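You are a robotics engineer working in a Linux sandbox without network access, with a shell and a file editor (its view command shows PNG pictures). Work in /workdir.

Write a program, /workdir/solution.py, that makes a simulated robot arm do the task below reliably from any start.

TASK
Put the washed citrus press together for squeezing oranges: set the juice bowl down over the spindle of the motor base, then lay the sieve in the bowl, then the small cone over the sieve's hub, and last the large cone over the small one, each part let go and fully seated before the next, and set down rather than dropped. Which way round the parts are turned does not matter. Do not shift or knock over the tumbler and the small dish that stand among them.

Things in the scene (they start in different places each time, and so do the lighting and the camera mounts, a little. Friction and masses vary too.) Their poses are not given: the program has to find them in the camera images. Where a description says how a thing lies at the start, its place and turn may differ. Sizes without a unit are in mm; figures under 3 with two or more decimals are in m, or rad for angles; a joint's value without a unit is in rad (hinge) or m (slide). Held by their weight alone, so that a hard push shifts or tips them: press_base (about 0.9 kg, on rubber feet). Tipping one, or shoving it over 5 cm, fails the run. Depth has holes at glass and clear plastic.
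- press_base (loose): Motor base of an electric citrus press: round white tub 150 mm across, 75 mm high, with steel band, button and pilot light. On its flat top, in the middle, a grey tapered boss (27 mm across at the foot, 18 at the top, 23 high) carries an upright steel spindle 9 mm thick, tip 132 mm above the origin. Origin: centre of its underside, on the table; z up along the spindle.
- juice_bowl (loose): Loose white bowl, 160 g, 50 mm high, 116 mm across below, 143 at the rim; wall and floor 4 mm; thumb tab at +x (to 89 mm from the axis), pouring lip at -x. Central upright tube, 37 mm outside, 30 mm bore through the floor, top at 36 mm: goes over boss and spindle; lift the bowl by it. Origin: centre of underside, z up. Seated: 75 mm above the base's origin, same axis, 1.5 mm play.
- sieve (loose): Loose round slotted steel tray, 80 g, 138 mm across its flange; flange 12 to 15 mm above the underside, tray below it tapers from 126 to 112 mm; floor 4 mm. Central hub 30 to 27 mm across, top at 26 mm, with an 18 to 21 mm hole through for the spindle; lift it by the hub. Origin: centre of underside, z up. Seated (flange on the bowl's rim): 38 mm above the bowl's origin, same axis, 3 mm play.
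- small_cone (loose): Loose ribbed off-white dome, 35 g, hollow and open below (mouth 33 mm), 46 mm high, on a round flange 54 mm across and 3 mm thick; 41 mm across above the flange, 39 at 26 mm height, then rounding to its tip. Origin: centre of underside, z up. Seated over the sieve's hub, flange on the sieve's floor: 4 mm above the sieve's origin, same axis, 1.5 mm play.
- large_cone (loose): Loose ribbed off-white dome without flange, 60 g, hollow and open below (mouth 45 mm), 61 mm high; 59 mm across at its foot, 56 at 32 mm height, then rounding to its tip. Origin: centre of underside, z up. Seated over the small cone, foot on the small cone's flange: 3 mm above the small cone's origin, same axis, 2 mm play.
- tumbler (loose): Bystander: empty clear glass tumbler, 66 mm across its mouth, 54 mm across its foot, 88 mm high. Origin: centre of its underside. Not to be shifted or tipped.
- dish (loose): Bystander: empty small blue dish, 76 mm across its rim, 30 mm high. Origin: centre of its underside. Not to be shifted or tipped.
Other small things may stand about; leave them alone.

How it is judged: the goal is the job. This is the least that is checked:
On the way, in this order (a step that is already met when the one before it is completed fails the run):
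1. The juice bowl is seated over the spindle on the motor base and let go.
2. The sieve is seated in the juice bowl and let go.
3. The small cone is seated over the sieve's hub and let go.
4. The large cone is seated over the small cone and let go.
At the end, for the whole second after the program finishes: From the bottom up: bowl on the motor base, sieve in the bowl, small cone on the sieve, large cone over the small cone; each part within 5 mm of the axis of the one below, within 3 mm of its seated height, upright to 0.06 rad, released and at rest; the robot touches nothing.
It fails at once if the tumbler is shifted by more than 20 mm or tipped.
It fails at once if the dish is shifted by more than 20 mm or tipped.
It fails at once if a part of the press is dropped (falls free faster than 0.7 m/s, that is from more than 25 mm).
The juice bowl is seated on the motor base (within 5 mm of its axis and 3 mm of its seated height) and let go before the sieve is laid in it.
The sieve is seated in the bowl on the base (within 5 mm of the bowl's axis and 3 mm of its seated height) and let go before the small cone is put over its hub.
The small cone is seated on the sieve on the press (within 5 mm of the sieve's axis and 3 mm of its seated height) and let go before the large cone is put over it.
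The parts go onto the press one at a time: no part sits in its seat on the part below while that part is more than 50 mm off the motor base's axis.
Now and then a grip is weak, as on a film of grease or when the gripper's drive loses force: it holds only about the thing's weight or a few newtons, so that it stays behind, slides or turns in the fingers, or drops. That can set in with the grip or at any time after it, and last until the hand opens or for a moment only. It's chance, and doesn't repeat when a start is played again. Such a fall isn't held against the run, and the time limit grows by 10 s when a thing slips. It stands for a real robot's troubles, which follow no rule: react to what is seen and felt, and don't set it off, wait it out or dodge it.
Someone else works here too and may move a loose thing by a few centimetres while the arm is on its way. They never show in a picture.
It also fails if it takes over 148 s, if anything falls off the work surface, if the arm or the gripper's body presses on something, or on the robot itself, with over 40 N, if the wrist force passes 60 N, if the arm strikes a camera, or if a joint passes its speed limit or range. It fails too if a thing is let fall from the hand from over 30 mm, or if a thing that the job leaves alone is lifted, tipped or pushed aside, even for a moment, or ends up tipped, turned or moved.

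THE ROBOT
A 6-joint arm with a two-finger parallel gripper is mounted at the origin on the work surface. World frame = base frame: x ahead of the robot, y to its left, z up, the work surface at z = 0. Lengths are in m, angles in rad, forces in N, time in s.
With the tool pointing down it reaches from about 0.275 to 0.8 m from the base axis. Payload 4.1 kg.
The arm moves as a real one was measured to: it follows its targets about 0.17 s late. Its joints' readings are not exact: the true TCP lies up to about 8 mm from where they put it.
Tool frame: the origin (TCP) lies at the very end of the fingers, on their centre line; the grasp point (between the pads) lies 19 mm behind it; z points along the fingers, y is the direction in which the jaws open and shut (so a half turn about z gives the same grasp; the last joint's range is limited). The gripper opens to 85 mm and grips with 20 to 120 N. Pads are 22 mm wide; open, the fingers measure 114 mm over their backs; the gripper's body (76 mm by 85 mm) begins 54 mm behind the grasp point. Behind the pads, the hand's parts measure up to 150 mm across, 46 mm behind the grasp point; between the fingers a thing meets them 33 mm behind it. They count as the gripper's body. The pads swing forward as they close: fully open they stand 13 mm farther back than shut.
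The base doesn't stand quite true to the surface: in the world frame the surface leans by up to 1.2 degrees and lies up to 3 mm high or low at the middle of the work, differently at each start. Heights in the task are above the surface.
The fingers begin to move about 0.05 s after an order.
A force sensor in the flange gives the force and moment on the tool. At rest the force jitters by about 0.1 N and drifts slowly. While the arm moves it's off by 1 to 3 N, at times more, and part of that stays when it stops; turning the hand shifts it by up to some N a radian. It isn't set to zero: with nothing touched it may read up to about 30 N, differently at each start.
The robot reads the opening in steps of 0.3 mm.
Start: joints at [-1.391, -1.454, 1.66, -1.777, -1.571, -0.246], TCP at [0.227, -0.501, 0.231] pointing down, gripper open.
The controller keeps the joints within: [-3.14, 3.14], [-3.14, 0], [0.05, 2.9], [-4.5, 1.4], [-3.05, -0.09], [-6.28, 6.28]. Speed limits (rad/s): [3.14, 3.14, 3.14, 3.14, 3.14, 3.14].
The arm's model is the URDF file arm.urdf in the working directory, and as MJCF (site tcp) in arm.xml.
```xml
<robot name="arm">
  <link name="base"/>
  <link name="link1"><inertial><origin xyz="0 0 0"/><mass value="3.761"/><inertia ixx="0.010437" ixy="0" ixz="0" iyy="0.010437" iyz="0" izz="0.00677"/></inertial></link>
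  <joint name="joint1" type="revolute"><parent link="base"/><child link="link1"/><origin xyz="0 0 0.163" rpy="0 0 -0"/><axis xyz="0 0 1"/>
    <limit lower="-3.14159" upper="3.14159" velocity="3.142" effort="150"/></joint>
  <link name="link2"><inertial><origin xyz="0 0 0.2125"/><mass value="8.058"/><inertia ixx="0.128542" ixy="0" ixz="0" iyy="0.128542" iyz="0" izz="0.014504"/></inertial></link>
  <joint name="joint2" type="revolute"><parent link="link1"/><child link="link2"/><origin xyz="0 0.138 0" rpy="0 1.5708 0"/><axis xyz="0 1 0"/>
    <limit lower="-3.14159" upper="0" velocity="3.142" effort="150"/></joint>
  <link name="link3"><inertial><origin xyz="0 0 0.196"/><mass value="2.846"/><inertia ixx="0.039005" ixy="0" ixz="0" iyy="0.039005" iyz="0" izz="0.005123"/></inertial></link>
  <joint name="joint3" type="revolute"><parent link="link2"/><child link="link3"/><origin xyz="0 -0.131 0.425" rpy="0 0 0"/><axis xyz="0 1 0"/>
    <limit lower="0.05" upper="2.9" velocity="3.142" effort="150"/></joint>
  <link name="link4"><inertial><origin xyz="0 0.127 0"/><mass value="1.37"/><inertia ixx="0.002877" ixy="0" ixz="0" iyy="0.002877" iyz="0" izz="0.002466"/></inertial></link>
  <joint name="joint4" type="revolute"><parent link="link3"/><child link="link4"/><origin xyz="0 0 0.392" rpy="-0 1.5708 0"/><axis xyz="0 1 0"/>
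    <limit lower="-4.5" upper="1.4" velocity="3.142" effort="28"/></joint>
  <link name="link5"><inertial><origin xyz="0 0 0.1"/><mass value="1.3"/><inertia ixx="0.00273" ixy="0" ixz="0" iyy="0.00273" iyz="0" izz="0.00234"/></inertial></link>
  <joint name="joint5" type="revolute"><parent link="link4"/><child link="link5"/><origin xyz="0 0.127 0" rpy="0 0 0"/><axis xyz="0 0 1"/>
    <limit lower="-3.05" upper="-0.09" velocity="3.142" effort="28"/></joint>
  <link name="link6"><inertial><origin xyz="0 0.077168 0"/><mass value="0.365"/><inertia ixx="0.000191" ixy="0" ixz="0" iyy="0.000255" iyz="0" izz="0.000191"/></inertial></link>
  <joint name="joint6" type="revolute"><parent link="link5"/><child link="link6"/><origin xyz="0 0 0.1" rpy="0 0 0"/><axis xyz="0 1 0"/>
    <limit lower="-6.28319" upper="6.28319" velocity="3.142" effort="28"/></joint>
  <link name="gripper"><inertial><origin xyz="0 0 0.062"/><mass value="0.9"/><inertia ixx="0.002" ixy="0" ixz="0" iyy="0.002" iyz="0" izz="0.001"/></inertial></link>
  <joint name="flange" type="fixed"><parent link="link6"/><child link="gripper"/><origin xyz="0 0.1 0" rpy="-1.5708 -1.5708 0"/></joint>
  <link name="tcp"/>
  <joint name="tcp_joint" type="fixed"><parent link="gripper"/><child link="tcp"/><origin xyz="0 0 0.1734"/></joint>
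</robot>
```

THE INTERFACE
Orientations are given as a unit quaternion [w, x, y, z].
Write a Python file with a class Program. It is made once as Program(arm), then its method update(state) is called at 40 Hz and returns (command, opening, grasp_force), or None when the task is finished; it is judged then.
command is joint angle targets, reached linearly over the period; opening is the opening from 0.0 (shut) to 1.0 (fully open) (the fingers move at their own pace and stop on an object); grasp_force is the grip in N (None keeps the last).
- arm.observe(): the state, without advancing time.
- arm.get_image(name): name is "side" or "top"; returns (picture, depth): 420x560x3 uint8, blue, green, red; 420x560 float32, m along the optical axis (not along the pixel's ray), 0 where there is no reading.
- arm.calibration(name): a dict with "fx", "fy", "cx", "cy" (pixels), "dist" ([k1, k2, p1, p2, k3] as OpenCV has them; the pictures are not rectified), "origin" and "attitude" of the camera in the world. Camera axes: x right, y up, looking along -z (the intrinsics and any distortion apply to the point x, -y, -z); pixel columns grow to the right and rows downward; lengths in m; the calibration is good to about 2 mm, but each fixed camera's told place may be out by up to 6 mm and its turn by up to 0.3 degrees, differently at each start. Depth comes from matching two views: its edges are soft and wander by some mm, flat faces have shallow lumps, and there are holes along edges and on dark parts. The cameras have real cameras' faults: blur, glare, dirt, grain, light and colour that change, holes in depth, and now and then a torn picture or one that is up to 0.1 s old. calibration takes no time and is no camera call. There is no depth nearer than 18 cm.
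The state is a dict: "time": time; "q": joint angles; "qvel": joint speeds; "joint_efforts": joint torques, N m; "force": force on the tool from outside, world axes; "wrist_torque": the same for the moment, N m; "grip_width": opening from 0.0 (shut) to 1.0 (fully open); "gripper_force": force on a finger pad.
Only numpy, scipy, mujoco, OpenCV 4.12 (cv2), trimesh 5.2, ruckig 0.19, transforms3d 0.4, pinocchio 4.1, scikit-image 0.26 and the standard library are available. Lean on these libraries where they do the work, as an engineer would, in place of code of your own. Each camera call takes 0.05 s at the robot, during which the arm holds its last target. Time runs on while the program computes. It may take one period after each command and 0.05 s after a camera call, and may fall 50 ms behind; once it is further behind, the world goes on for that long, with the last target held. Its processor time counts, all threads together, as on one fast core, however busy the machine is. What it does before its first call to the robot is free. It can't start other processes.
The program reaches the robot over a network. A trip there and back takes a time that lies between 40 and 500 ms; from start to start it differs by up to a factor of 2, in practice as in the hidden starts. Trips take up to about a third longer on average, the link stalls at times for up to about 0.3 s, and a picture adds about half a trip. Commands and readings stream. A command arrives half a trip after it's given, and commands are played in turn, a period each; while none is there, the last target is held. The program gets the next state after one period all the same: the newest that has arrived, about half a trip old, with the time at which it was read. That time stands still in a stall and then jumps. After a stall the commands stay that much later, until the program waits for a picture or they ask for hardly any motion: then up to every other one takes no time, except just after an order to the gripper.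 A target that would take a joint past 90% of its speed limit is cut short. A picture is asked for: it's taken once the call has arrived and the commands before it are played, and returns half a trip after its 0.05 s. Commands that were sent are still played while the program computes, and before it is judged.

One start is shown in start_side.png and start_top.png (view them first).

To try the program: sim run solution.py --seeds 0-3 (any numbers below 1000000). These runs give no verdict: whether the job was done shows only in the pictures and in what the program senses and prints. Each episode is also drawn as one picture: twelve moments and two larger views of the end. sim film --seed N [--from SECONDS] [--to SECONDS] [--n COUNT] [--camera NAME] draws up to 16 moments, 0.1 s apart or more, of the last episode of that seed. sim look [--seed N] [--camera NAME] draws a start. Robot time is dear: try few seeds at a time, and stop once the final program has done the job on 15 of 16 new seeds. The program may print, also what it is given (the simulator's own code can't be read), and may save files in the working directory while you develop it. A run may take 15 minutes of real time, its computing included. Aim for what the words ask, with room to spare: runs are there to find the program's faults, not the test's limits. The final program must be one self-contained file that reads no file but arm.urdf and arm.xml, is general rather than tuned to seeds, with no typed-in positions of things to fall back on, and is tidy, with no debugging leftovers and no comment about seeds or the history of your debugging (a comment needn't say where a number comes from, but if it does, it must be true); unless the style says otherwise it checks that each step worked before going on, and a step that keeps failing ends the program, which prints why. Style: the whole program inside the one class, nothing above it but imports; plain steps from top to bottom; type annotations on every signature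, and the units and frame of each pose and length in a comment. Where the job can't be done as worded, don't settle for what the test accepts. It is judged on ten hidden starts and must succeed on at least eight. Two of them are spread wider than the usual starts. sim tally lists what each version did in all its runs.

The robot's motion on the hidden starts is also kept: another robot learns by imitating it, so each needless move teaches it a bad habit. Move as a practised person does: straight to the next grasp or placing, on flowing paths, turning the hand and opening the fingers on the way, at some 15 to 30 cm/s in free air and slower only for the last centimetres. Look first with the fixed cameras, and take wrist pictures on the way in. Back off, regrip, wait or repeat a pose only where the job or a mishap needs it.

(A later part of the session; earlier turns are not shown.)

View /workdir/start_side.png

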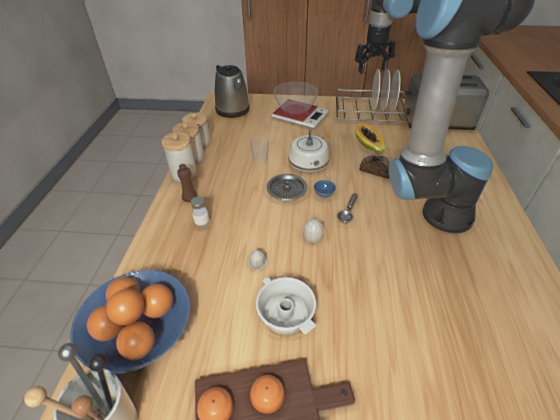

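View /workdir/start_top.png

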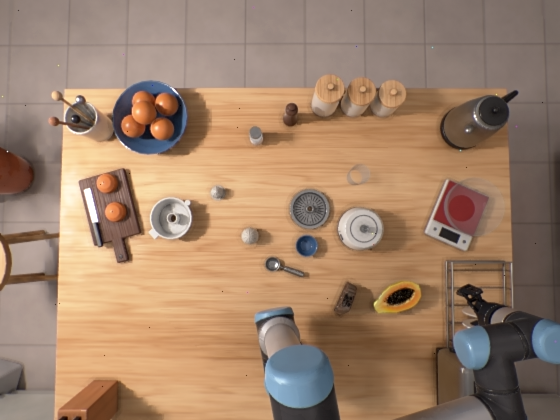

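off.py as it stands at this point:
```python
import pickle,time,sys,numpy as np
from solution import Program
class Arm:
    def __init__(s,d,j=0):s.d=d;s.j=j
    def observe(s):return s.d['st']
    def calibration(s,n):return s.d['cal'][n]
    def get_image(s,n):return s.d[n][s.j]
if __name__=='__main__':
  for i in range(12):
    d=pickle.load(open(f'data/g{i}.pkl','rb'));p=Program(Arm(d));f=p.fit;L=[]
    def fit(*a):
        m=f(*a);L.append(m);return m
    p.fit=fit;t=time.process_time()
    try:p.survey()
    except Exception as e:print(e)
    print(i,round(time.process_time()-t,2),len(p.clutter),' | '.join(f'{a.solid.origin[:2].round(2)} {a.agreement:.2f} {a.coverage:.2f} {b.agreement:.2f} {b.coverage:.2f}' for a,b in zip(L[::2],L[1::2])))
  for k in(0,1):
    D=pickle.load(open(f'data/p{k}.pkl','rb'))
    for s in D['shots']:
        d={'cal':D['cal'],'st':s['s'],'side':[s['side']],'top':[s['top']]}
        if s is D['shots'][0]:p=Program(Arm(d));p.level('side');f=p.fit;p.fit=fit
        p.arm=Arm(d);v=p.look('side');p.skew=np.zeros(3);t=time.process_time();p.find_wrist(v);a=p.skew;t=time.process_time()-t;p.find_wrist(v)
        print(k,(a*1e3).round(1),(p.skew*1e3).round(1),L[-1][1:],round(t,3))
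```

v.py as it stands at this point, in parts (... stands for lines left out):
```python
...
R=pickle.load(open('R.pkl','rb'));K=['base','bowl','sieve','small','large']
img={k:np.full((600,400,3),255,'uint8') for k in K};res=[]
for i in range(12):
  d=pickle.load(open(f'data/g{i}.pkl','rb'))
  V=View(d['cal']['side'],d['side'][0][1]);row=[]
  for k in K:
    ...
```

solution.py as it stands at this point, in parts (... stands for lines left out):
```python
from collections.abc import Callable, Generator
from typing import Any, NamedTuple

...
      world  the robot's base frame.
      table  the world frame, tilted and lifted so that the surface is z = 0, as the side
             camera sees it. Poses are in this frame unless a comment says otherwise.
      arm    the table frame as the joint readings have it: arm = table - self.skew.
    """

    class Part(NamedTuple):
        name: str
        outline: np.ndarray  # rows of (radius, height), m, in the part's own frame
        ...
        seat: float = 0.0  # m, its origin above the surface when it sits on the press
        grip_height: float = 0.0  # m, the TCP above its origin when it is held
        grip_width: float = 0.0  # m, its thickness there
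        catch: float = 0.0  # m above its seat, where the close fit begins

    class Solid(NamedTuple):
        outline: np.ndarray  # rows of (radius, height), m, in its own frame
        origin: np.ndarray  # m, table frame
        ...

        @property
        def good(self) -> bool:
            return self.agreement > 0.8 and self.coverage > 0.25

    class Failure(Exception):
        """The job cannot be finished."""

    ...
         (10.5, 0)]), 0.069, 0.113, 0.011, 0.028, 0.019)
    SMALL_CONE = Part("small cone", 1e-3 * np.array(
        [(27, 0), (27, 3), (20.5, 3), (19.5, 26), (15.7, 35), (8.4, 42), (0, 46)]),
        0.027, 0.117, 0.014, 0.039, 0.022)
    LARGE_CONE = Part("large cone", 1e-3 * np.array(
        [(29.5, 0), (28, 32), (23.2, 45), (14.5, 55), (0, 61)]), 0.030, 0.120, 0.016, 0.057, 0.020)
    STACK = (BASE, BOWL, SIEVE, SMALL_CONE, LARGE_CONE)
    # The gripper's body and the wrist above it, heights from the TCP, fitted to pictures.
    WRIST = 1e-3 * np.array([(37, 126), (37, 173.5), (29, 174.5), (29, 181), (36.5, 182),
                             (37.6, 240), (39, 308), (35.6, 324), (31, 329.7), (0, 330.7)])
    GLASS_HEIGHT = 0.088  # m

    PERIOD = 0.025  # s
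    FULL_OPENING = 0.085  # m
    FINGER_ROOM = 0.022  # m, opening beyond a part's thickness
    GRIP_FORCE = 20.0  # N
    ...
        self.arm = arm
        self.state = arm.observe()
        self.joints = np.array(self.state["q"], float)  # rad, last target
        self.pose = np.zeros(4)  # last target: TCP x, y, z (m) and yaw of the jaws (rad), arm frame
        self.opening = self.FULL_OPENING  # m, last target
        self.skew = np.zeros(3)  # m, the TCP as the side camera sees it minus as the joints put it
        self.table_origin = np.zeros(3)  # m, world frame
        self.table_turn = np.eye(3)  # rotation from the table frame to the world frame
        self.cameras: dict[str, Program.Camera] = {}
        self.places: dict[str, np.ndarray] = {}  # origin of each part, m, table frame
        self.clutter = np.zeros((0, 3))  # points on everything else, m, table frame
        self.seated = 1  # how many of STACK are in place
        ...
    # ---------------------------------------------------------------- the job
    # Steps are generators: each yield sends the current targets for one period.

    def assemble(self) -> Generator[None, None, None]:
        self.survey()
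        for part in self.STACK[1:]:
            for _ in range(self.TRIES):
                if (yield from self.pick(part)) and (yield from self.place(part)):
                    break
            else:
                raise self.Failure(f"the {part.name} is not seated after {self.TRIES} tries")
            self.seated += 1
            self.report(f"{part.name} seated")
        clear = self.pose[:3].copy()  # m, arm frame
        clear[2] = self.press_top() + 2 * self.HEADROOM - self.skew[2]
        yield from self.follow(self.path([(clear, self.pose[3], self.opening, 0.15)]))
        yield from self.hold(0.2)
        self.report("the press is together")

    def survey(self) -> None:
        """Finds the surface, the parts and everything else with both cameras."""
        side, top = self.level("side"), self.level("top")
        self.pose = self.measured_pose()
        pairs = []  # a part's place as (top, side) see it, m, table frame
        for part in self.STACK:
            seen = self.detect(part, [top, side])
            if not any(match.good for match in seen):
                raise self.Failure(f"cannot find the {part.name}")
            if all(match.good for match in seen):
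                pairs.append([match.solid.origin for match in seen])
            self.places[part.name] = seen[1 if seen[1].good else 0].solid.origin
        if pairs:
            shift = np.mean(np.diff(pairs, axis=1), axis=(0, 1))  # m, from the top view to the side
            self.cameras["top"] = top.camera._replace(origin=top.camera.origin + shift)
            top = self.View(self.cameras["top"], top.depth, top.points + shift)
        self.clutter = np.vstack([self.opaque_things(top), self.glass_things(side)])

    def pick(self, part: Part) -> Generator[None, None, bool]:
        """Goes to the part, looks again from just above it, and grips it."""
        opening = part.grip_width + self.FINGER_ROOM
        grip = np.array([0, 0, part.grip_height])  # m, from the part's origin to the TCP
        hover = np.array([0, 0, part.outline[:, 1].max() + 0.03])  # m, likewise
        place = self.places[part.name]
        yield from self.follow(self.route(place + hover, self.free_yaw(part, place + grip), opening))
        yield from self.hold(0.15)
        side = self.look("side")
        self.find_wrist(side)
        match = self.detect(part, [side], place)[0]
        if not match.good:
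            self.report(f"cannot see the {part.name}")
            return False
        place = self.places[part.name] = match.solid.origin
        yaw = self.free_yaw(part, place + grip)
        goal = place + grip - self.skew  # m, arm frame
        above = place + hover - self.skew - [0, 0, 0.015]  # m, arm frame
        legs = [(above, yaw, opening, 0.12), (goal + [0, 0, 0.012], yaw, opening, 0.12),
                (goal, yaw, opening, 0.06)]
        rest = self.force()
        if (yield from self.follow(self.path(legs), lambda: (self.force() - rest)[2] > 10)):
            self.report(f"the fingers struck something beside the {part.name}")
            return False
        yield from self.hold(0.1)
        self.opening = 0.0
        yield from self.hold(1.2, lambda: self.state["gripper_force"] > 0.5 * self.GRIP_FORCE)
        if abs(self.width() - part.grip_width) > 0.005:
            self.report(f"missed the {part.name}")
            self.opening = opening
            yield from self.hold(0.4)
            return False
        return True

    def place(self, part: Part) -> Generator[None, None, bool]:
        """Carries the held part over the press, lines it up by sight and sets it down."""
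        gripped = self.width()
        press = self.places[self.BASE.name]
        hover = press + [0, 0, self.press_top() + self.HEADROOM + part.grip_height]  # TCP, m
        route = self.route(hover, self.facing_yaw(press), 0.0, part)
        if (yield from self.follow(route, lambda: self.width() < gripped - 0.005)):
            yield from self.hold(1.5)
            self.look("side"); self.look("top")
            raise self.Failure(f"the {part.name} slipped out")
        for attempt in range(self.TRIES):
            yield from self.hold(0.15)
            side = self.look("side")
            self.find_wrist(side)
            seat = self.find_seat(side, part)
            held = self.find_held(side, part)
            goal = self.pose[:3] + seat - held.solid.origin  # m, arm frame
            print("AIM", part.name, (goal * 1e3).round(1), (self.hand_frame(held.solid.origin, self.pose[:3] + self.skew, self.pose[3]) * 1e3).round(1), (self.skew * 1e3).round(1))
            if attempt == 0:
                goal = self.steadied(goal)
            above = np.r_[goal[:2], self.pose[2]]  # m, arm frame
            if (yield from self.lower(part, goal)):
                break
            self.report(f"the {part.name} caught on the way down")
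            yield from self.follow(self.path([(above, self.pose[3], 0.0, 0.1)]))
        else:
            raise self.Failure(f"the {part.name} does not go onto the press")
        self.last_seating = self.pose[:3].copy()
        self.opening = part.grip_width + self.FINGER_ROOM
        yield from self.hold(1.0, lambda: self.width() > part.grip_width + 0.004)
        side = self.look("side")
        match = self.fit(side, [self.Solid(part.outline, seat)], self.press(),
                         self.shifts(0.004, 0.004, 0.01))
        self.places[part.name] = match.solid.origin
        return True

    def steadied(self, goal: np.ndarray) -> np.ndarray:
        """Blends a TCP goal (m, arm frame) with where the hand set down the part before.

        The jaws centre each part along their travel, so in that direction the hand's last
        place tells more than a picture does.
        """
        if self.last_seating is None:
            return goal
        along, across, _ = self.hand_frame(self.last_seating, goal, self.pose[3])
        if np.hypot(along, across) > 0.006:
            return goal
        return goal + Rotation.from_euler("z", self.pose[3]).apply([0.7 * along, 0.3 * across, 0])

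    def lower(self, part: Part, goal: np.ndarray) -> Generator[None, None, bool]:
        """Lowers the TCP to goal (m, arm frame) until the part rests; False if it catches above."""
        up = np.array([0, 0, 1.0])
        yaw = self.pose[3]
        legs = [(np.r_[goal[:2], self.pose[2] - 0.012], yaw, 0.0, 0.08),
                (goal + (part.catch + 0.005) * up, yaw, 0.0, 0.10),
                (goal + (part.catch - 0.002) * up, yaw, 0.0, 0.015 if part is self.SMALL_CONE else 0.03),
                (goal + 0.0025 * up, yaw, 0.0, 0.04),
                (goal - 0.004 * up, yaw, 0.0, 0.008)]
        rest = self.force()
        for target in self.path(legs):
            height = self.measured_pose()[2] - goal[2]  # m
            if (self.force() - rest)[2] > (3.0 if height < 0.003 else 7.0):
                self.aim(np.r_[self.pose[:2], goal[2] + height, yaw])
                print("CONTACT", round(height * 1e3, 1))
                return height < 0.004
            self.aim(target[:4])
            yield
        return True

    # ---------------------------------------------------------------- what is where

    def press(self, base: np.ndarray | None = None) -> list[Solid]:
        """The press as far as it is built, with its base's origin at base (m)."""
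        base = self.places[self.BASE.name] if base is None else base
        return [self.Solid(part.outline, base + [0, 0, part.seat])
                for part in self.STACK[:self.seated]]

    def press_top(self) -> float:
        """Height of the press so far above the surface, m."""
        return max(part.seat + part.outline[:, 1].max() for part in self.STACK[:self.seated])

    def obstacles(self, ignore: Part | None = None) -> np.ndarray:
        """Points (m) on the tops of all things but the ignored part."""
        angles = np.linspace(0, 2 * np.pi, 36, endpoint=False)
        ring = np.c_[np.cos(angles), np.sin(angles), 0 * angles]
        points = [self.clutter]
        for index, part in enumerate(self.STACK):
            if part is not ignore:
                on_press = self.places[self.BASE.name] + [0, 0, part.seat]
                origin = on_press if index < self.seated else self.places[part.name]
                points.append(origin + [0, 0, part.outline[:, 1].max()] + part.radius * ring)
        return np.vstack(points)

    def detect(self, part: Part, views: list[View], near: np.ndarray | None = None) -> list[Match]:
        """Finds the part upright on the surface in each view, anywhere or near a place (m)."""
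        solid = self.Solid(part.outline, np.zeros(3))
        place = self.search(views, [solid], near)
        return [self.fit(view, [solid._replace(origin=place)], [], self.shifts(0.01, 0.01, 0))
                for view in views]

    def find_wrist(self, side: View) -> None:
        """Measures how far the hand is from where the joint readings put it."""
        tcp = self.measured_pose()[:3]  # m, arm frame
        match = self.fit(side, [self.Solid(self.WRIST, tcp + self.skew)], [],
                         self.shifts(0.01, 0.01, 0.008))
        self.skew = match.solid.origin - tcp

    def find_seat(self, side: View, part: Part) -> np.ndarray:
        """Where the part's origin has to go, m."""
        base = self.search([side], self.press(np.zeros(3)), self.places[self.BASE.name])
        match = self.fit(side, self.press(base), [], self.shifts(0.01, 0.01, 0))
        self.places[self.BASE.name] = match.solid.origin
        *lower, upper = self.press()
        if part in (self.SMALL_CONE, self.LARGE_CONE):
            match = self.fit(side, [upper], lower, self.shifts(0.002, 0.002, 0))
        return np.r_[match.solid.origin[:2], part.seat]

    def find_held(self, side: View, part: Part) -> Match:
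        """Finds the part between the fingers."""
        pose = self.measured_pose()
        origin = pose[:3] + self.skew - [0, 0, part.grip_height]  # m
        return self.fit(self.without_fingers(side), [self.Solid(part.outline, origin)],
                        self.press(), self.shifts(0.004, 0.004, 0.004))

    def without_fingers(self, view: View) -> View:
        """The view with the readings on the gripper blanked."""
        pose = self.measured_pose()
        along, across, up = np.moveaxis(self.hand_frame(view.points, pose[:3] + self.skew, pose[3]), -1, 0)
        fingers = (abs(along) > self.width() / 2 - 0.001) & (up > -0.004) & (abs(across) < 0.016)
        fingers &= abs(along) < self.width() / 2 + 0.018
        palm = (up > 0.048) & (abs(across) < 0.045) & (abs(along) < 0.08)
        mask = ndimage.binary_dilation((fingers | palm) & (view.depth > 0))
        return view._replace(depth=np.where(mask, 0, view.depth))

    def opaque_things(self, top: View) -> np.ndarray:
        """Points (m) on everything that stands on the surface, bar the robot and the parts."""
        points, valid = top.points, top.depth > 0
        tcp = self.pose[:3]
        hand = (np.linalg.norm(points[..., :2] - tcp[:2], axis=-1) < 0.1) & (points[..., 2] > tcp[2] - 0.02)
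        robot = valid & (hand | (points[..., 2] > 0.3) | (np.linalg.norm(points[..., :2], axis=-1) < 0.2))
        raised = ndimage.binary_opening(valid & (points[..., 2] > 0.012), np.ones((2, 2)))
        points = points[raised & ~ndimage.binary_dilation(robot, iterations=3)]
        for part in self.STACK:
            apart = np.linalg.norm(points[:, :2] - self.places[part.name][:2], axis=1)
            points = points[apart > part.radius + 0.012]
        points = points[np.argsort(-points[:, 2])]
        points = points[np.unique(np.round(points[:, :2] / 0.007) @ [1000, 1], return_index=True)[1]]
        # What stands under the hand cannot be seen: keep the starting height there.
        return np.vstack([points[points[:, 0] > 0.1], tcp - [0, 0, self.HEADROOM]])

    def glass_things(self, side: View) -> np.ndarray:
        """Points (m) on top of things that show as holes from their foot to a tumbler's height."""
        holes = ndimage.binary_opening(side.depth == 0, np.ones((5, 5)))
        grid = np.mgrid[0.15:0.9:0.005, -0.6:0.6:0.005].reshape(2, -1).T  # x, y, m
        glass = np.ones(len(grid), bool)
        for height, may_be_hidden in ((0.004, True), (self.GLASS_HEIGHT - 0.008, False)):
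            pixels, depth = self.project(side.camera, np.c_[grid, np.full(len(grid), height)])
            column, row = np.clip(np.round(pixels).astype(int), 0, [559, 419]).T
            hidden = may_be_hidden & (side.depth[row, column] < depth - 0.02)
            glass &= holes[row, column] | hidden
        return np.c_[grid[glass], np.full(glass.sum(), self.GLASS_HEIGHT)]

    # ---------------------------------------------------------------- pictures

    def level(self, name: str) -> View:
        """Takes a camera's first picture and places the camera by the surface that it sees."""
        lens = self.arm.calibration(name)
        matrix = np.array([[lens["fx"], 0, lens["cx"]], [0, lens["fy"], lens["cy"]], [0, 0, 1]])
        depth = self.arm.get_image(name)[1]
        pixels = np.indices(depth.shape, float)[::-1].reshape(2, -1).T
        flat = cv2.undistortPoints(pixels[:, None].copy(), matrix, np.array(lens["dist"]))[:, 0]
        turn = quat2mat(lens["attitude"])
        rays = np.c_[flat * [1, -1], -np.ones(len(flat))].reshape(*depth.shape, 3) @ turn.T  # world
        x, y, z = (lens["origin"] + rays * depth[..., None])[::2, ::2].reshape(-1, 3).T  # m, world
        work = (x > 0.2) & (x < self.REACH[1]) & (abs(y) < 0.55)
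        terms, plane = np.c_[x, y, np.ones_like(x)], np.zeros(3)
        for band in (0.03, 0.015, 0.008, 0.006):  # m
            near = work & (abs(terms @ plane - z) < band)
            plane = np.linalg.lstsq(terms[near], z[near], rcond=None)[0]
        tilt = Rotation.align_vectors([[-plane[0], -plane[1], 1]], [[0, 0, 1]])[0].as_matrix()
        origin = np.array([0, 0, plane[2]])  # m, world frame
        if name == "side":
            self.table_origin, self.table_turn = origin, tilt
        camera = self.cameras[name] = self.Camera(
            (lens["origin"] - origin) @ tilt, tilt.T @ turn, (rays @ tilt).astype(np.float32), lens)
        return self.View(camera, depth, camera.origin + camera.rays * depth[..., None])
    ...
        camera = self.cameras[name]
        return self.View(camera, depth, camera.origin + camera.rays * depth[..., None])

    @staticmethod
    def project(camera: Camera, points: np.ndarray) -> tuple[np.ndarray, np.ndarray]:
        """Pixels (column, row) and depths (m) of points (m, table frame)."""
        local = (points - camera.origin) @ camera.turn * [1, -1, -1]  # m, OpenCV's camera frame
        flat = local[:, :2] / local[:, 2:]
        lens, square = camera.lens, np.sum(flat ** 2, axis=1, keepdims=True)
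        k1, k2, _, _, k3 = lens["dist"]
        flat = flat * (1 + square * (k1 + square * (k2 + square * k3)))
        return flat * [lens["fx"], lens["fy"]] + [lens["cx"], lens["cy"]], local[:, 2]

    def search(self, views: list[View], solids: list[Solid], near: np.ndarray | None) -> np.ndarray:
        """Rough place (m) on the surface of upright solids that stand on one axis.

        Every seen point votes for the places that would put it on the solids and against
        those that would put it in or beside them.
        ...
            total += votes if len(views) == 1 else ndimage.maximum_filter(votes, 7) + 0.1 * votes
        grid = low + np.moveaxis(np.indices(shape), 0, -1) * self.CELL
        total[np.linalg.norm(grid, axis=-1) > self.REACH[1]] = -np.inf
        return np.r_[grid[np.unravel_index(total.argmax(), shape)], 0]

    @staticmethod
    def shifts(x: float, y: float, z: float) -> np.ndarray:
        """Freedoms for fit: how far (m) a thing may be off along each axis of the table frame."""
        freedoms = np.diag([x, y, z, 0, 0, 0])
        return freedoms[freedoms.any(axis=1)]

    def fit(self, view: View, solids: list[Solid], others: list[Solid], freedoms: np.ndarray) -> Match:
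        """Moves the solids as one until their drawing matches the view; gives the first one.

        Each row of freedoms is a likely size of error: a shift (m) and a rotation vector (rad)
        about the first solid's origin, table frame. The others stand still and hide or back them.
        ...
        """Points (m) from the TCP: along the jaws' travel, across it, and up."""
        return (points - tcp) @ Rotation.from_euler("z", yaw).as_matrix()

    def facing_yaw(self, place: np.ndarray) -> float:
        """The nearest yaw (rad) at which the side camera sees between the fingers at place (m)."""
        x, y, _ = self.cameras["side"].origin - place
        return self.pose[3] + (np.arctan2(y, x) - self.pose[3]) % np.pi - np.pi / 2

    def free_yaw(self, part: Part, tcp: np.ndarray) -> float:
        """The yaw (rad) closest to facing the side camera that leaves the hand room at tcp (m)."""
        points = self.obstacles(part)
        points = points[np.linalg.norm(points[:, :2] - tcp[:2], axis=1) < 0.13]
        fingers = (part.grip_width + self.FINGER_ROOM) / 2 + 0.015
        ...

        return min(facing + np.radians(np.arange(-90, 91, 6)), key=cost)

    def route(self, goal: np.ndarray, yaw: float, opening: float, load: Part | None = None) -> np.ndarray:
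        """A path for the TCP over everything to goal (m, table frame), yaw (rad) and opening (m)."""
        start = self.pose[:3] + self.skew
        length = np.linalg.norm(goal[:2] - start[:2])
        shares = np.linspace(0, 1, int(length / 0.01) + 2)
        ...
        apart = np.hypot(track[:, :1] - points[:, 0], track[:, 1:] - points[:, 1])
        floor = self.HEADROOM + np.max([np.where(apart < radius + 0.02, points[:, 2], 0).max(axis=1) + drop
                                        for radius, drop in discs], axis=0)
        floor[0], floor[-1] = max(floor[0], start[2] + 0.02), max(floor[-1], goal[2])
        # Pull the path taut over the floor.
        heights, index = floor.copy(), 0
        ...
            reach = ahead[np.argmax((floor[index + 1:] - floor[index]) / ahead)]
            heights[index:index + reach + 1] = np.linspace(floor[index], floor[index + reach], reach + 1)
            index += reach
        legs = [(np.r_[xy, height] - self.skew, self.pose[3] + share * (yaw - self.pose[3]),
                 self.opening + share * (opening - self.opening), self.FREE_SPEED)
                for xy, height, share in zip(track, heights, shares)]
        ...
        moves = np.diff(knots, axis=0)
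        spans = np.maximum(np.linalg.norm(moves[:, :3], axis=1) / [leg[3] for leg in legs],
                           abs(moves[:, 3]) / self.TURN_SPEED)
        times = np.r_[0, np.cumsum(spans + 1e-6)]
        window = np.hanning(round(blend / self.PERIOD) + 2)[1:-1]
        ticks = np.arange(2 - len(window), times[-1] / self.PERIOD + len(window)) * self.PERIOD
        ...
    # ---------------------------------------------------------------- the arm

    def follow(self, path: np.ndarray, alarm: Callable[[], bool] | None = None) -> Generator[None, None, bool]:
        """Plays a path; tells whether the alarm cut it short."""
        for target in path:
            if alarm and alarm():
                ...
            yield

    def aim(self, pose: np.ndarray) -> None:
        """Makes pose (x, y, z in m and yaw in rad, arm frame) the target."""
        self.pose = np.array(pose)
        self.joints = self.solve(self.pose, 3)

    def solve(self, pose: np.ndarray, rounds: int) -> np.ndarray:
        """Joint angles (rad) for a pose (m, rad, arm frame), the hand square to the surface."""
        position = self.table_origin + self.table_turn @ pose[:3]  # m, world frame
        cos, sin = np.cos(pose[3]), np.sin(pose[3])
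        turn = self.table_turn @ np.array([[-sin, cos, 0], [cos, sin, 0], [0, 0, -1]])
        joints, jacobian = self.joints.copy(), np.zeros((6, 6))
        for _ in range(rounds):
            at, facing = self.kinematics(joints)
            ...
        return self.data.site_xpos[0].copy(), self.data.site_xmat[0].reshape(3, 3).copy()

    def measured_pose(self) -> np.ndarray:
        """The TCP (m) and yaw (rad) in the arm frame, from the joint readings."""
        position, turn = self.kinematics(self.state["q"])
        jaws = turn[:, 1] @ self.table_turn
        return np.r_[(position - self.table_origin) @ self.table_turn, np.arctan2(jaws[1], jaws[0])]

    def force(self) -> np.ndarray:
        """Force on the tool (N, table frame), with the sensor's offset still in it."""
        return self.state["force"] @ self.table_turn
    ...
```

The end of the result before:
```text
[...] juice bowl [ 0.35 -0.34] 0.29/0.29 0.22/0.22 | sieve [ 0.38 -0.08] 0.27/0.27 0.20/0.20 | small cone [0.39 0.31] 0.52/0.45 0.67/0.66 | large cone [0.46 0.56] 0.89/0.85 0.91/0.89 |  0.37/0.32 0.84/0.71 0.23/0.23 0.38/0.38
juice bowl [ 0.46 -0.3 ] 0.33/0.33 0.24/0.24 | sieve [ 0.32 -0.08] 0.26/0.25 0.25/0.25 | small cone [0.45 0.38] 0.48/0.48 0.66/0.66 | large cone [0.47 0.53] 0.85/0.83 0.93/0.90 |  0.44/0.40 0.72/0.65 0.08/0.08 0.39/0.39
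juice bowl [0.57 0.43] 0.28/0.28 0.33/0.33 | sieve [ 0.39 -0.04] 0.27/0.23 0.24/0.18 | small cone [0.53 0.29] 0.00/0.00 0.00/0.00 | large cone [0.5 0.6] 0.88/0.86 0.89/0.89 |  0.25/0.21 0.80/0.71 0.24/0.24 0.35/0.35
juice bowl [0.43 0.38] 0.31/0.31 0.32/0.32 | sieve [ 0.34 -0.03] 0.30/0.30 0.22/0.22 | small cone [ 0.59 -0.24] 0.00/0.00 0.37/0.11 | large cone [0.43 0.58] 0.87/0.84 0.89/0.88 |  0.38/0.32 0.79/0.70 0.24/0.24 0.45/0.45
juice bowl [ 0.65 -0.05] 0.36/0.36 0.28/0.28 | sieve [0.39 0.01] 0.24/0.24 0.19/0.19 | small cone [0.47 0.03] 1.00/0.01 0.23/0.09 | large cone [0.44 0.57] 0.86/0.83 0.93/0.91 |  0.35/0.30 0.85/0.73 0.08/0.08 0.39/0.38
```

```bash
cd /workdir; cat > edit.py <<'E'
s=open('solution.py').read()
def cut(a,b,new):
    global s
    i=s.index(a);j=s.index(b,i) if b else len(s);s=s[:i]+new+s[j:]
def rep(a,b):
    global s
    assert s.count(a)==1,(a,s.count(a));s=s.replace(a,b)
rep("from collections.abc import Callable, Generator","from collections.abc import Callable, Generator, Iterator")
rep('''      arm    the table frame as the joint readings have it: arm = table - self.skew.
''','''      arm    the table frame as the joint readings have it: arm = table - self.skew.
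    A pose of the hand is the TCP's x, y, z in the arm frame, the yaw of the line along which
    the jaws travel, and the pitch about that line (0 with the fingers square to the surface).
''')
rep("self.agreement > 0.8 and","self.agreement > 0.75 and")
rep('''    class Failure(Exception):''','''    class Leg(NamedTuple):
        """A straight stretch of a path. What is None stays as it is."""

        tcp: np.ndarray  # m, arm frame
        speed: float  # m/s
        yaw: float | None = None  # rad
        pitch: float | None = None  # rad
        opening: float | None = None  # m

    class Failure(Exception):''')
rep('''    GLASS_HEIGHT = 0.088  # m
''','''    GLASS_HEIGHT = 0.088  # m
    UP = np.array([0.0, 0.0, 1.0])
    HAND_DOWN = np.array([[0.0, 1, 0], [1, 0, 0], [0, 0, -1]])  # the tool's axes at no yaw or pitch
''')
rep("self.pose = np.zeros(4)  # last target: TCP x, y, z (m) and yaw of the jaws (rad), arm frame","self.pose = np.zeros(5)  # m and rad, arm frame, last target")
rep("self.places: dict[str, np.ndarray] = {}  # origin of each part, m, table frame","self.found: dict[str, Program.Solid] = {}  # each part as it was last seen")
cut("    def assemble(","    def press_top(",'''    def assemble(self) -> Generator[None, None, None]:
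        self.survey()
        for part in self.STACK[1:]:
            yield from self.mount(part)
            self.seated += 1
            self.report(f"{part.name} seated")
        yield from self.rise(self.press_top() + 2 * self.HEADROOM)
        yield from self.hold(0.2)
        self.report("the press is together")

    def survey(self) -> None:
        """Finds the surface, the parts and everything else with both cameras."""
        side, top = self.level("side"), self.level("top")
        self.pose = self.measured_pose()
        shifts = []  # m, from a part in the top view to the same part in the side view
        for part in sorted(self.STACK, key=lambda part: -part.radius):
            matches = self.detect(part, [side, top])
            if not matches:
                raise self.Failure(f"cannot find the {part.name}")
            self.found[part.name] = matches[0].solid
            if len(matches) == 2:
                shifts.append(matches[0].solid.origin - matches[1].solid.origin)
        if shifts:
            shift = np.median(shifts, axis=0)
            self.cameras["top"] = top.camera._replace(origin=top.camera.origin + shift)
            top = self.View(self.cameras["top"], top.depth, top.points + shift)
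        self.clutter = np.vstack([self.opaque_things(top), self.glass_things(side)])

    def mount(self, part: Part) -> Generator[None, None, None]:
        """Gets one part into its seat, finding and gripping it again after a mishap."""
        for _ in range(self.TRIES):
            if (yield from self.pick(part)) and (yield from self.place(part)):
                return
            yield from self.find_again(part)
            if self.is_seated(part):
                return
        raise self.Failure(f"the {part.name} is not seated after {self.TRIES} tries")

    def pick(self, part: Part) -> Generator[None, None, bool]:
        """Goes to the part, looks again from close by, and grips it."""
        opening = part.grip_width + self.FINGER_ROOM
        hover = (part.outline[:, 1].max() + 0.03) * self.UP  # m, from the part's origin to the TCP
        place = self.found[part.name].origin
        screened = self.is_screened(part)
        stop = self.vantage(place, place[2] + hover[2]) if screened else place + hover
        yield from self.follow(self.route(stop, self.grip_yaw(part), opening))
        views = yield from self.pause_and_look(with_top=screened)
        if not self.locate(part, views, place):
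            self.report(f"cannot see the {part.name} where it was")
            return False

        solid = self.found[part.name]
        grip = solid.origin + solid.turn[:, 2] * part.grip_height - self.skew  # TCP, m, arm frame
        above = np.r_[grip[:2], solid.origin[2] + hover[2] - 0.012 - self.skew[2]]  # likewise
        yaw = self.grip_yaw(part)
        legs = [self.Leg(above, 0.15, yaw), self.Leg(grip + 0.01 * self.UP, 0.15), self.Leg(grip, 0.07)]
        if np.linalg.norm(above[:2] - self.pose[:2]) > 0.05:
            legs = self.legs_over(above + self.skew, yaw, opening) + legs[1:]
        rest = self.force()
        if (yield from self.follow(self.path(legs), lambda: (self.force() - rest)[2] > 10)):
            self.report(f"the fingers struck something at the {part.name}")
            return False
        yield from self.hold(0.05)
        self.opening = 0.0
        yield from self.hold(1.0, lambda: self.state["gripper_force"] > self.GRIP_FORCE / 2)
        if abs(self.width() - part.grip_width) > 0.006:
            self.report(f"missed the {part.name}")
            yield from self.let_go(part)
            return False
        return True

    def place(self, part: Part) -> Generator[None, None, bool]:
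        """Carries the held part over the press, lines it up by sight and sets it down."""
        base = self.found[self.BASE.name].origin
        hover = base + (self.press_top() + self.HEADROOM + part.grip_height) * self.UP  # TCP, m
        route = self.route(hover, self.facing_yaw(base), 0.0, part)
        yield from self.follow(route, lambda: self.is_empty(part))
        catches = 0
        for _ in range(2 * self.TRIES):
            if self.is_empty(part):
                self.report(f"the {part.name} slipped out of the fingers")
                yield from self.let_go(part)
                return False
            side, = yield from self.pause_and_look()
            seat = self.find_seat(side, part)
            held = self.find_held(side, part)
            if self.is_empty(part):
                continue
            if not held.good:
                self.report(f"cannot make out the {part.name} in the fingers")
                continue
            hang = held.solid.origin - self.pose[:3] - self.skew  # m, from the TCP to the part
            lean = self.lean(held.solid)
            goal = seat - hang - self.skew  # TCP, m, arm frame
            above = np.r_[goal[:2], goal[2] + self.press_top() + self.HEADROOM - part.seat]
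            print("AIM", part.name, (goal * 1e3).round(1), (self.hand_frame(held.solid.origin, self.pose[:3] + self.skew, self.pose[3]) * 1e3).round(1), np.degrees(lean).round(1))
            if abs(lean) > (0.12 if part in self.STACK[3:] else 0.06):
                self.report(f"the {part.name} has turned in the fingers")
                above = seat + (self.press_top() + self.HEADROOM - part.seat) * self.UP - self.skew
                above -= self.turn_of(self.pose[3], -lean).apply(
                    self.turn_of(self.pose[3], 0).inv().apply(hang))
                yield from self.follow(self.path([self.Leg(above, 0.1, pitch=self.pose[4] - lean)]))
            elif np.linalg.norm(goal[:2] - self.pose[:2]) > 0.02:
                self.report("the press is not where it was")
                yield from self.follow(self.path([self.Leg(above, 0.15)]))
            elif (yield from self.lower(part, goal if catches else self.steadied(goal))):
                break
            else:
                catches += 1
                self.report(f"the {part.name} did not go all the way down")
                yield from self.follow(self.path([self.Leg(np.r_[self.pose[:2], above[2]], 0.1)]))
        else:
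            raise self.Failure(f"the {part.name} does not go onto the press")
        self.last_seating = self.pose[:3].copy()
        yield from self.let_go(part)
        return self.locate(part, [self.look("side")], seat) and self.is_seated(part)

    def steadied(self, goal: np.ndarray) -> np.ndarray:
        """Blends a TCP goal (m, arm frame) with where the hand set down the part before.

        The jaws centre each part along their travel, so in that direction the hand's last
        place tells more than a picture does.
        """
        if self.last_seating is None:
            return goal
        along, across, _ = self.hand_frame(self.last_seating, goal, self.pose[3])
        if np.hypot(along, across) > 0.005:
            return goal
        return goal + self.turn_of(self.pose[3], 0).apply([0.6 * along, 0.2 * across, 0])

    def lower(self, part: Part, goal: np.ndarray) -> Generator[None, None, bool]:
        """Lowers the TCP to goal (m, arm frame) until the part rests; False if it catches or slips."""
        entry = 0.015 if part is self.SMALL_CONE else 0.03  # m/s
        # Heights above the goal (m) and speeds (m/s): the arm is stiff, so contact must be slow.
        stages = ((self.press_top() - part.seat + 0.012, 0.08), (part.catch + 0.005, 0.08),
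                  (part.catch - 0.002, entry), (0.0025, 0.04), (-0.004, 0.008))
        rest, gripped = self.force(), self.width()
        for target in self.path([self.Leg(goal + height * self.UP, speed) for height, speed in stages]):
            height = self.measured_pose()[2] - goal[2]  # m
            touching = (self.force() - rest)[2] > (3.0 if height < 0.003 else 7.0)
            if touching or self.width() < gripped - 0.003:
                self.aim(np.r_[self.pose[:2], max(self.pose[2], min(goal[2] + height, self.pose[2] + 0.012)),
                               self.pose[3:]])
                print("CONTACT", round(height * 1e3, 1))
                return height < 0.004
            self.aim(target[:5])
            yield
        return True

    def let_go(self, part: Part) -> Generator[None, None, None]:
        clear = max(self.width(), part.grip_width) + 0.004  # m
        self.opening = part.grip_width + self.FINGER_ROOM
        yield from self.hold(1.0, lambda: self.width() > clear)

    def rise(self, height: float) -> Generator[None, None, None]:
        """Lifts the TCP straight up to a height (m) above the surface."""
        if self.pose[2] + self.skew[2] < height:
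            yield from self.follow(self.path([self.Leg(np.r_[self.pose[:2], height - self.skew[2]], 0.18)]))

    def find_again(self, part: Part) -> Generator[None, None, None]:
        """Looks for a part that is not where it should be, moving out of the way if need be."""
        spot = np.r_[(self.pose[:3] + self.skew)[:2], 0]  # m, under the hand
        under = np.linalg.norm(self.obstacles()[:, :2] - spot[:2], axis=1) < 0.1
        yield from self.rise(self.obstacles()[under, 2].max(initial=0.06) + self.HEADROOM)
        for margin in (0.06, 0.15, None):  # m round the spot that the next look has to show
            views = yield from self.pause_and_look(with_top=True)
            self.follow_press(views[0])
            if self.locate(part, views, self.found[self.BASE.name].origin) or self.locate(part, views):
                return
            if margin:
                yield from self.follow(self.route(self.vantage(spot, 0.2, margin), self.pose[3], self.opening))
        raise self.Failure(f"cannot find the {part.name} any more")

    def pause_and_look(self, with_top: bool = False) -> Generator[None, None, list[View]]:
        """Lets the arm settle, takes the side picture and maybe the top one, and finds the hand."""
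        yield from self.hold(0.15)
        views = [self.look(name) for name in ("side", "top")[:1 + with_top]]
        self.find_wrist(views[0])
        return views

    # ---------------------------------------------------------------- what is where

    def is_empty(self, part: Part) -> bool:
        """Whether the fingers have closed so far that the part cannot be between them."""
        return self.width() < 0.4 * part.grip_width

    def is_seated(self, part: Part) -> bool:
        solid = self.found[part.name]
        x, y, z = solid.origin - self.found[self.BASE.name].origin
        tilt = 0.25 if part in self.STACK[3:] else 0.07  # rad; a cone's tilt hardly shows
        return np.hypot(x, y) < 0.009 and abs(z - part.seat) < 0.0045 and solid.turn[2, 2] > np.cos(tilt)

    def is_screened(self, part: Part) -> bool:
        """Whether other things hide most of the part from the side camera."""
        middle = self.found[part.name].origin + 0.6 * part.outline[:, 1].max() * self.UP
        x, y, z = self.cameras["side"].origin - middle
        ahead, aside, up = self.hand_frame(self.obstacles(part), middle, np.arctan2(y, x)).T
        aside = aside[(ahead > 0) & (up > ahead * z / np.hypot(x, y))]
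        lanes = np.linspace(-0.7, 0.7, 5) * part.radius
        return middle[2] < self.BOWL.seat and sum(np.any(abs(aside - lane) < 0.008) for lane in lanes) > 2

    def lean(self, solid: Solid) -> float:
        """How far (rad) the solid is turned from upright about the jaws' line."""
        _, across, up = self.turn_of(self.pose[3], 0).inv().apply(solid.turn[:, 2])
        return np.arctan2(-across, up)

    def press(self, base: np.ndarray | None = None) -> list[Solid]:
        """The press as far as it is built, with its base's origin at base (m)."""
        base = self.found[self.BASE.name].origin if base is None else base
        return [self.Solid(part.outline, base + part.seat * self.UP) for part in self.STACK[:self.seated]]

''')
cut("    def obstacles(","    def without_fingers(",'''    def obstacles(self, ignore: Part | None = None) -> np.ndarray:
        """Points (m) on the tops of all things but the ignored part."""
        angles = np.linspace(0, 2 * np.pi, 36, endpoint=False)
        ring = np.c_[np.cos(angles), np.sin(angles), 0 * angles]
        solids = self.press() + [self.found[part.name] for part in self.STACK[self.seated:]]
        return np.vstack([self.clutter] + [
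            solid.origin + part.outline[:, 1].max() * self.UP + part.radius * ring
            for part, solid in zip(self.STACK, solids) if part is not ignore])

    def locate(self, part: Part, views: list[View], near: np.ndarray | None = None) -> bool:
        """Updates where the part is, on the press or on the surface; False if it does not show."""
        base = self.found[self.BASE.name].origin
        if near is not None and np.linalg.norm(near[:2] - base[:2]) < self.BASE.radius:
            matches = self.detect_on_press(part, views)
        else:
            matches = self.detect(part, views, near)
        if matches:
            self.found[part.name] = matches[0].solid
        return bool(matches)

    def detect(self, part: Part, views: list[View], near: np.ndarray | None = None) -> list[Match]:
        """The part upright on the surface, anywhere or near a place (m), in the views that show it."""
        solid = self.Solid(part.outline, np.zeros(3))
        others = [other for other in self.STACK[:1] + self.STACK[self.seated:]
                  if other is not part and other.name in self.found]
        for place in self.search(views, [solid], near):
            if any(np.linalg.norm((place - self.found[other.name].origin)[:2]) < other.radius
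                   for other in others):
                continue
            matches = [self.fit(view, [solid._replace(origin=place)], [], self.shifts(0.01, 0.01, 0))
                       for view in views]
            matches = [match for match, view in zip(matches, views)
                       if match.good and self.stands_free(view, match.solid)]
            if matches:
                return matches
        return []

    @staticmethod
    def stands_free(view: View, solid: Solid) -> bool:
        """Whether the bare surface shows round the solid, as it does not round fruit on a board."""
        radius, top = solid.outline.max(axis=0)
        points = view.points[(view.depth > 0) & (view.points[..., 2] < top)]
        apart = np.linalg.norm(points[:, :2] - solid.origin[:2], axis=1)
        heights = points[(apart > radius + 0.003) & (apart < radius + 0.02), 2]
        return np.sum(heights < 0.008) >= 0.4 * len(heights)

    def detect_on_press(self, part: Part, views: list[View]) -> list[Match]:
        """The part in its seat, or caught somewhere above it."""
        base = self.found[self.BASE.name].origin
        freedoms = np.diag([0.004, 0.004, 0.006, 0.1, 0.1, 0])[:5]
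        for view in views:
            matches = []
            for lift in (0, part.catch / 2, part.catch, self.press_top() - part.seat):  # m
                solid = self.Solid(part.outline, base + (part.seat + lift) * self.UP)
                matches.append(self.fit(view, [solid], self.press(), freedoms))
                if matches[-1].good and matches[-1].agreement > 0.85:
                    return matches[-1:]
            best = max(matches, key=lambda match: match.agreement * match.good)
            if best.good:
                return [best]
        return []

    def find_wrist(self, side: View) -> None:
        """Measures how far the hand is from where the joint readings put it."""
        pose = self.measured_pose()
        wrist = self.Solid(self.WRIST, pose[:3] + self.skew, self.turn_of(*pose[3:]).as_matrix())
        match = self.fit(side, [wrist], [], self.shifts(0.01, 0.01, 0.008))
        if match.good:
            self.skew = match.solid.origin - pose[:3]

    def follow_press(self, side: View) -> None:
        """Updates where the press stands, if it shows."""
        base = self.found[self.BASE.name].origin
        for place in self.search([side], self.press(np.zeros(3)), base):
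            match = self.fit(side, self.press(place), [], self.shifts(0.01, 0.01, 0))
            if match.good:
                self.found[self.BASE.name] = match.solid
                return

    def find_seat(self, side: View, part: Part) -> np.ndarray:
        """Where the part's origin has to go (m): over the spindle, or a cone over the top part."""
        self.follow_press(side)
        *lower, upper = self.press()
        if part in self.STACK[3:]:
            match = self.fit(side, [upper], lower, self.shifts(0.002, 0.002, 0))
            upper = match.solid if match.good else upper
        return np.r_[upper.origin[:2], part.seat]

    def find_held(self, side: View, part: Part) -> Match:
        """Finds the part between the fingers, also if it has slid down or turned in them."""
        pose, view = self.measured_pose(), self.without_fingers(side)
        jaws = self.turn_of(pose[3], 0).apply([1, 0, 0])
        freedoms = np.vstack([self.shifts(0.004, 0.004, 0.004), np.r_[0, 0, 0, 0.04 * jaws]])
        matches = []
        for slid, turned in ((0, 0), (0.01, 0), (0, 0.3), (0, -0.3), (0.02, 0), (0, 0.7), (0, -0.7)):  # m, rad
            turn = Rotation.from_rotvec(turned * jaws).as_matrix()
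            origin = pose[:3] + self.skew - turn[:, 2] * (part.grip_height + slid)
            matches.append(self.fit(view, [self.Solid(part.outline, origin, turn)], self.press(), freedoms))
            if matches[-1].good and matches[-1].agreement > 0.88:
                return matches[-1]
        return max(matches, key=lambda match: match.agreement * match.good)

''')
rep('''        along, across, up = np.moveaxis(self.hand_frame(view.points, pose[:3] + self.skew, pose[3]), -1, 0)
''','''        along, across, up = np.moveaxis(self.hand_frame(view.points, pose[:3] + self.skew, *pose[3:]), -1, 0)
''')
rep("self.places[part.name][:2], axis=1)","self.found[part.name].origin[:2], axis=1)")
rep('''    def search(self, views: list[View], solids: list[Solid], near: np.ndarray | None) -> np.ndarray:
        """Rough place (m) on the surface of upright solids that stand on one axis.
''','''    def search(self, views: list[View], solids: list[Solid], near: np.ndarray | None) -> Iterator[np.ndarray]:
        """Rough places (m) on the surface for upright solids that share an axis, the best first.
''')
rep('''        return np.r_[grid[np.unravel_index(total.argmax(), shape)], 0]
''','''        for _ in range(6 if near is None else 2):
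            place = grid[np.unravel_index(total.argmax(), shape)]
            yield np.r_[place, 0]
            total[np.linalg.norm(grid - place, axis=-1) < 0.035] = -np.inf
''')
cut("    @staticmethod\n    def hand_frame(","    def facing_yaw(",'''    @staticmethod
    def turn_of(yaw: float, pitch: float) -> Rotation:
        """Rotation from the hand's axes (along the jaws' travel, across it, up) to the table frame."""
        return Rotation.from_euler("ZX", [yaw, pitch])

    def hand_frame(self, points: np.ndarray, tcp: np.ndarray, yaw: float, pitch: float = 0) -> np.ndarray:
        """Points (m) from the TCP (m) in the hand's axes."""
        return (points - tcp) @ self.turn_of(yaw, pitch).as_matrix()

''')
rep('''    def free_yaw(self, part: Part, tcp: np.ndarray) -> float:
        """The yaw (rad) closest to facing the side camera that leaves the hand room at tcp (m)."""
''','''    def grip_yaw(self, part: Part) -> float:
        """The yaw (rad) closest to facing the side camera that leaves the hand room at the part."""
        tcp = self.found[part.name].origin + part.grip_height * self.UP  # m
''')
rep('''    def route(self, goal: np.ndarray, yaw: float, opening: float, load: Part | None = None) -> np.ndarray:
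        """A path for the TCP over everything to goal (m, table frame), yaw (rad) and opening (m)."""
''','''    def vantage(self, place: np.ndarray, height: float, margin: float = 0.025) -> np.ndarray:
        """A TCP position (m) near place (m) from which the arm hides nothing within margin (m) of
        that place from the top camera. It is at the given height (m) or above what stands there."""
        sight = self.cameras["top"].origin - place
        sight /= np.linalg.norm(sight)
        points, options = self.obstacles(), []
        for distance, bearing in np.mgrid[0.06:0.31:0.04, 0:6.2:np.pi / 6].reshape(2, -1).T:
            xy = place[:2] + distance * np.array([np.cos(bearing), np.sin(bearing)])
            if not self.REACH[0] + 0.03 < np.linalg.norm(xy) < self.REACH[1] - 0.08:
                continue
            below = points[np.linalg.norm(points[:, :2] - xy, axis=1) < 0.08, 2].max(initial=0)
            tcp = np.r_[xy, max(height, below + self.HEADROOM)]
            self.kinematics(self.solve(np.r_[tcp, self.pose[3], 0], 6))
            chain = np.vstack([self.data.xpos[2:], self.data.site_xpos])  # m, world, shoulder to TCP
            body = np.linspace(chain[:-1], chain[1:], 8).reshape(-1, 3)
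            room = np.linalg.norm(np.cross(body - place, sight), axis=1).min() - 0.06
            detour = distance + 0.3 * np.linalg.norm(tcp - self.pose[:3])
            options.append((detour + 10 * max(0, margin - room), tcp))
        return min(options, key=lambda option: option[0])[1]

    def route(self, goal: np.ndarray, yaw: float, opening: float, load: Part | None = None) -> np.ndarray:
        """A path for the TCP over everything to goal (m, table frame), yaw (rad) and opening (m)."""
        return self.path(self.legs_over(goal, yaw, opening, load), 0.45)

    def legs_over(self, goal: np.ndarray, yaw: float, opening: float, load: Part | None = None) -> list[Leg]:
        """Legs that rise, cross everything as low as is safe, and come down at goal (m)."""
''')
rep("max(floor[0], start[2] + 0.02)","max(floor[0], start[2] + (0.02 if load else 0))")
cut("        legs = [(np.r_[xy, height]","        times = np.r_","""        legs = [self.Leg(np.r_[xy, height] - self.skew, self.FREE_SPEED if share else 0.18,
                         self.pose[3] + share * (yaw - self.pose[3]), (1 - share) * self.pose[4],
                         self.opening + share * (opening - self.opening))
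                for xy, height, share in zip(track, heights, shares)]
        return legs + [self.Leg(goal - self.skew, 0.18)]

    def path(self, legs: list[Leg], blend: float = 0.3) -> np.ndarray:
        \"\"\"Targets (a pose, then the opening in m) for each period, corners rounded over blend s.\"\"\"
        knots = np.tile(np.r_[self.pose, self.opening], (len(legs) + 1, 1))
        for index, leg in enumerate(legs, 1):
            for column, value in enumerate((*leg.tcp, leg.yaw, leg.pitch, leg.opening)):
                if value is not None:
                    knots[index:, column] = value
        moves = np.diff(knots, axis=0)
        spans = np.maximum(np.linalg.norm(moves[:, :3], axis=1) / [leg.speed for leg in legs],
                           np.hypot(moves[:, 3], 2 * moves[:, 4]) / self.TURN_SPEED)
""")
cut('''        """Plays a path; tells''',"    def hold(",'''        """Plays a path, braking along it if the alarm goes off; tells whether it did."""
        for index, target in enumerate(path):
            if alarm and alarm():
                for step in np.cumsum(np.linspace(0.9, 0.1, 7)):
                    self.aim(np.array([np.interp(index - 1 + step, range(len(path)), column)
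                                       for column in path.T[:5]]))
                    yield
                return True
            self.aim(target[:5])
            self.opening = target[5]
            yield
        return False

''')
rep('''"""Makes pose (x, y, z in m and yaw in rad, arm frame) the target."""''','''"""Makes a pose (m and rad, arm frame) the target."""''')
rep('''for a pose (m, rad, arm frame), the hand square to the surface."""''','''for a pose (m and rad, arm frame), starting from the last target."""''')
cut("        cos, sin = ","        joints, jacobian","        turn = self.table_turn @ self.turn_of(*pose[3:]).as_matrix() @ self.HAND_DOWN\n")
cut('''        """The TCP (m) and yaw''',"    def force(",'''        """The hand's pose (m and rad, arm frame) from the joint readings."""
        position, turn = self.kinematics(self.state["q"])
        angles = Rotation.from_matrix(self.table_turn.T @ turn @ self.HAND_DOWN.T).as_euler("ZXY")
        return np.r_[(position - self.table_origin) @ self.table_turn, angles[:2]]

''')
s=s.replace("part in self.STACK[3:]","part.is_cone")
rep('''where the close fit begins
''','''where the close fit begins
        is_cone: bool = False
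''')
rep("0.039, 0.022)","0.039, 0.022, True)")
rep("(0, 61)]), 0.030, 0.120, 0.016, 0.057, 0.020)","(0, 61)]),\n        0.030, 0.120, 0.016, 0.057, 0.020, True)")
open('solution.py','w').write(s)
E
python3 edit.py; cat > t1.py <<'E'
from off import *
for i in range(12):
    d=pickle.load(open(f'data/g{i}.pkl','rb'));p=Program(Arm(d));t=time.process_time();p.survey();o=f'{time.process_time()-t:.2f} '
    for k,part in enumerate(p.STACK[1:],1):
        p.seated=k;pl=p.found[part.name].origin;sc=p.is_screened(part);t=time.process_time();v=p.vantage(pl,.08);t=time.process_time()-t
        o+=f"| {pl[:2].round(2)} {int(sc)} yaw{np.degrees(p.grip_yaw(part)-p.facing_yaw(pl)):.0f} v{np.linalg.norm((v-pl)[:2]):.2f} "
    print(o,round(t,3))
E
OMP_NUM_THREADS=1 python3 t1.py; OMP_NUM_THREADS=1 python3 - <<'E'
import sys;sys.path.insert(0,'/workdir')
import os;os.chdir('/workdir')
from off import *
for i in range(0,12):
    d=pickle.load(open(f'data/g{i}.pkl','rb'));p=Program(Arm(d));p.survey();V=[p.look('side'),p.look('top')];o=[]
    for part in p.STACK[1:]:
        W=[v._replace(depth=np.where(np.linalg.norm(v.points[...,:2]-p.found[part.name].origin[:2],axis=-1)<part.radius+.012,0,v.depth)) for v in V]
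        o.append([(m.solid.origin.round(2),round(m.agreement,2)) for m in p.detect(part,W)])
    print(o)
E
```

```text
1.20 | [0.41 0.44] 0 yaw0 v0.14 | [ 0.63 -0.  ] 0 yaw0 v0.10 | [ 0.63 -0.2 ] 0 yaw36 v0.10 | [0.41 0.22] 0 yaw0 v0.10  0.041
1.14 | [ 0.41 -0.3 ] 0 yaw0 v0.10 | [ 0.67 -0.06] 0 yaw-6 v0.10 | [ 0.54 -0.21] 0 yaw0 v0.10 | [0.57 0.01] 0 yaw0 v0.14  0.04
1.17 | [0.39 0.31] 0 yaw0 v0.10 | [ 0.35 -0.34] 0 yaw0 v0.10 | [0.61 0.34] 0 yaw0 v0.10 | [ 0.51 -0.1 ] 0 yaw0 v0.10  0.041
1.13 | [ 0.56 -0.42] 0 yaw-42 v0.06 | [ 0.56 -0.02] 0 yaw0 v0.10 | [0.38 0.2 ] 0 yaw-24 v0.06 | [0.64 0.11] 0 yaw0 v0.14  0.034
1.14 | [0.45 0.37] 0 yaw0 v0.14 | [ 0.46 -0.3 ] 0 yaw0 v0.10 | [0.49 0.06] 0 yaw0 v0.14 | [0.57 0.27] 0 yaw0 v0.10  0.036
1.14 | [ 0.71 -0.06] 0 yaw0 v0.10 | [0.4  0.26] 0 yaw0 v0.10 | [ 0.63 -0.19] 0 yaw18 v0.10 | [ 0.54 -0.15] 0 yaw-36 v0.06  0.04
1.13 | [0.63 0.08] 0 yaw0 v0.14 | [0.57 0.43] 0 yaw0 v0.14 | [0.53 0.28] 0 yaw0 v0.06 | [0.44 0.13] 0 yaw0 v0.10  0.042
1.14 | [0.58 0.26] 0 yaw54 v0.10 | [0.55 0.11] 0 yaw0 v0.14 | [ 0.52 -0.01] 0 yaw0 v0.10 | [ 0.59 -0.11] 0 yaw-18 v0.10  0.039
1.13 | [ 0.35 -0.26] 0 yaw0 v0.10 | [0.43 0.38] 0 yaw0 v0.14 | [ 0.59 -0.23] 0 yaw0 v0.10 | [0.49 0.07] 0 yaw48 v0.14  0.042
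1.14 | [0.45 0.22] 0 yaw0 v0.10 | [ 0.68 -0.01] 0 yaw0 v0.10 | [ 0.49 -0.08] 0 yaw0 v0.10 | [0.69 0.21] 0 yaw0 v0.18  0.026
1.14 | [0.55 0.24] 0 yaw0 v0.10 | [ 0.65 -0.05] 0 yaw0 v0.10 | [0.47 0.05] 0 yaw0 v0.10 | [ 0.49 -0.1 ] 0 yaw0 v0.10  0.042
1.12 | [ 0.39 -0.28] 0 yaw0 v0.10 | [0.34 0.4 ] 0 yaw0 v0.14 | [0.65 0.26] 0 yaw0 v0.10 | [ 0.51 -0.12] 0 yaw0 v0.10  0.04
[[], [], [], []]
[[], [], [], []]
[[], [], [], []]
[[], [], [], []]
[[], [], [], []]
[[], [], [], []]
[[], [], [], []]
[[], [], [], []]
[[], [], [], []]
[[], [], [], []]
[[], [], [], []]
[[], [], [], [(array([ 0.23, -0.23,  0.  ]), np.float64(0.77))]]
```

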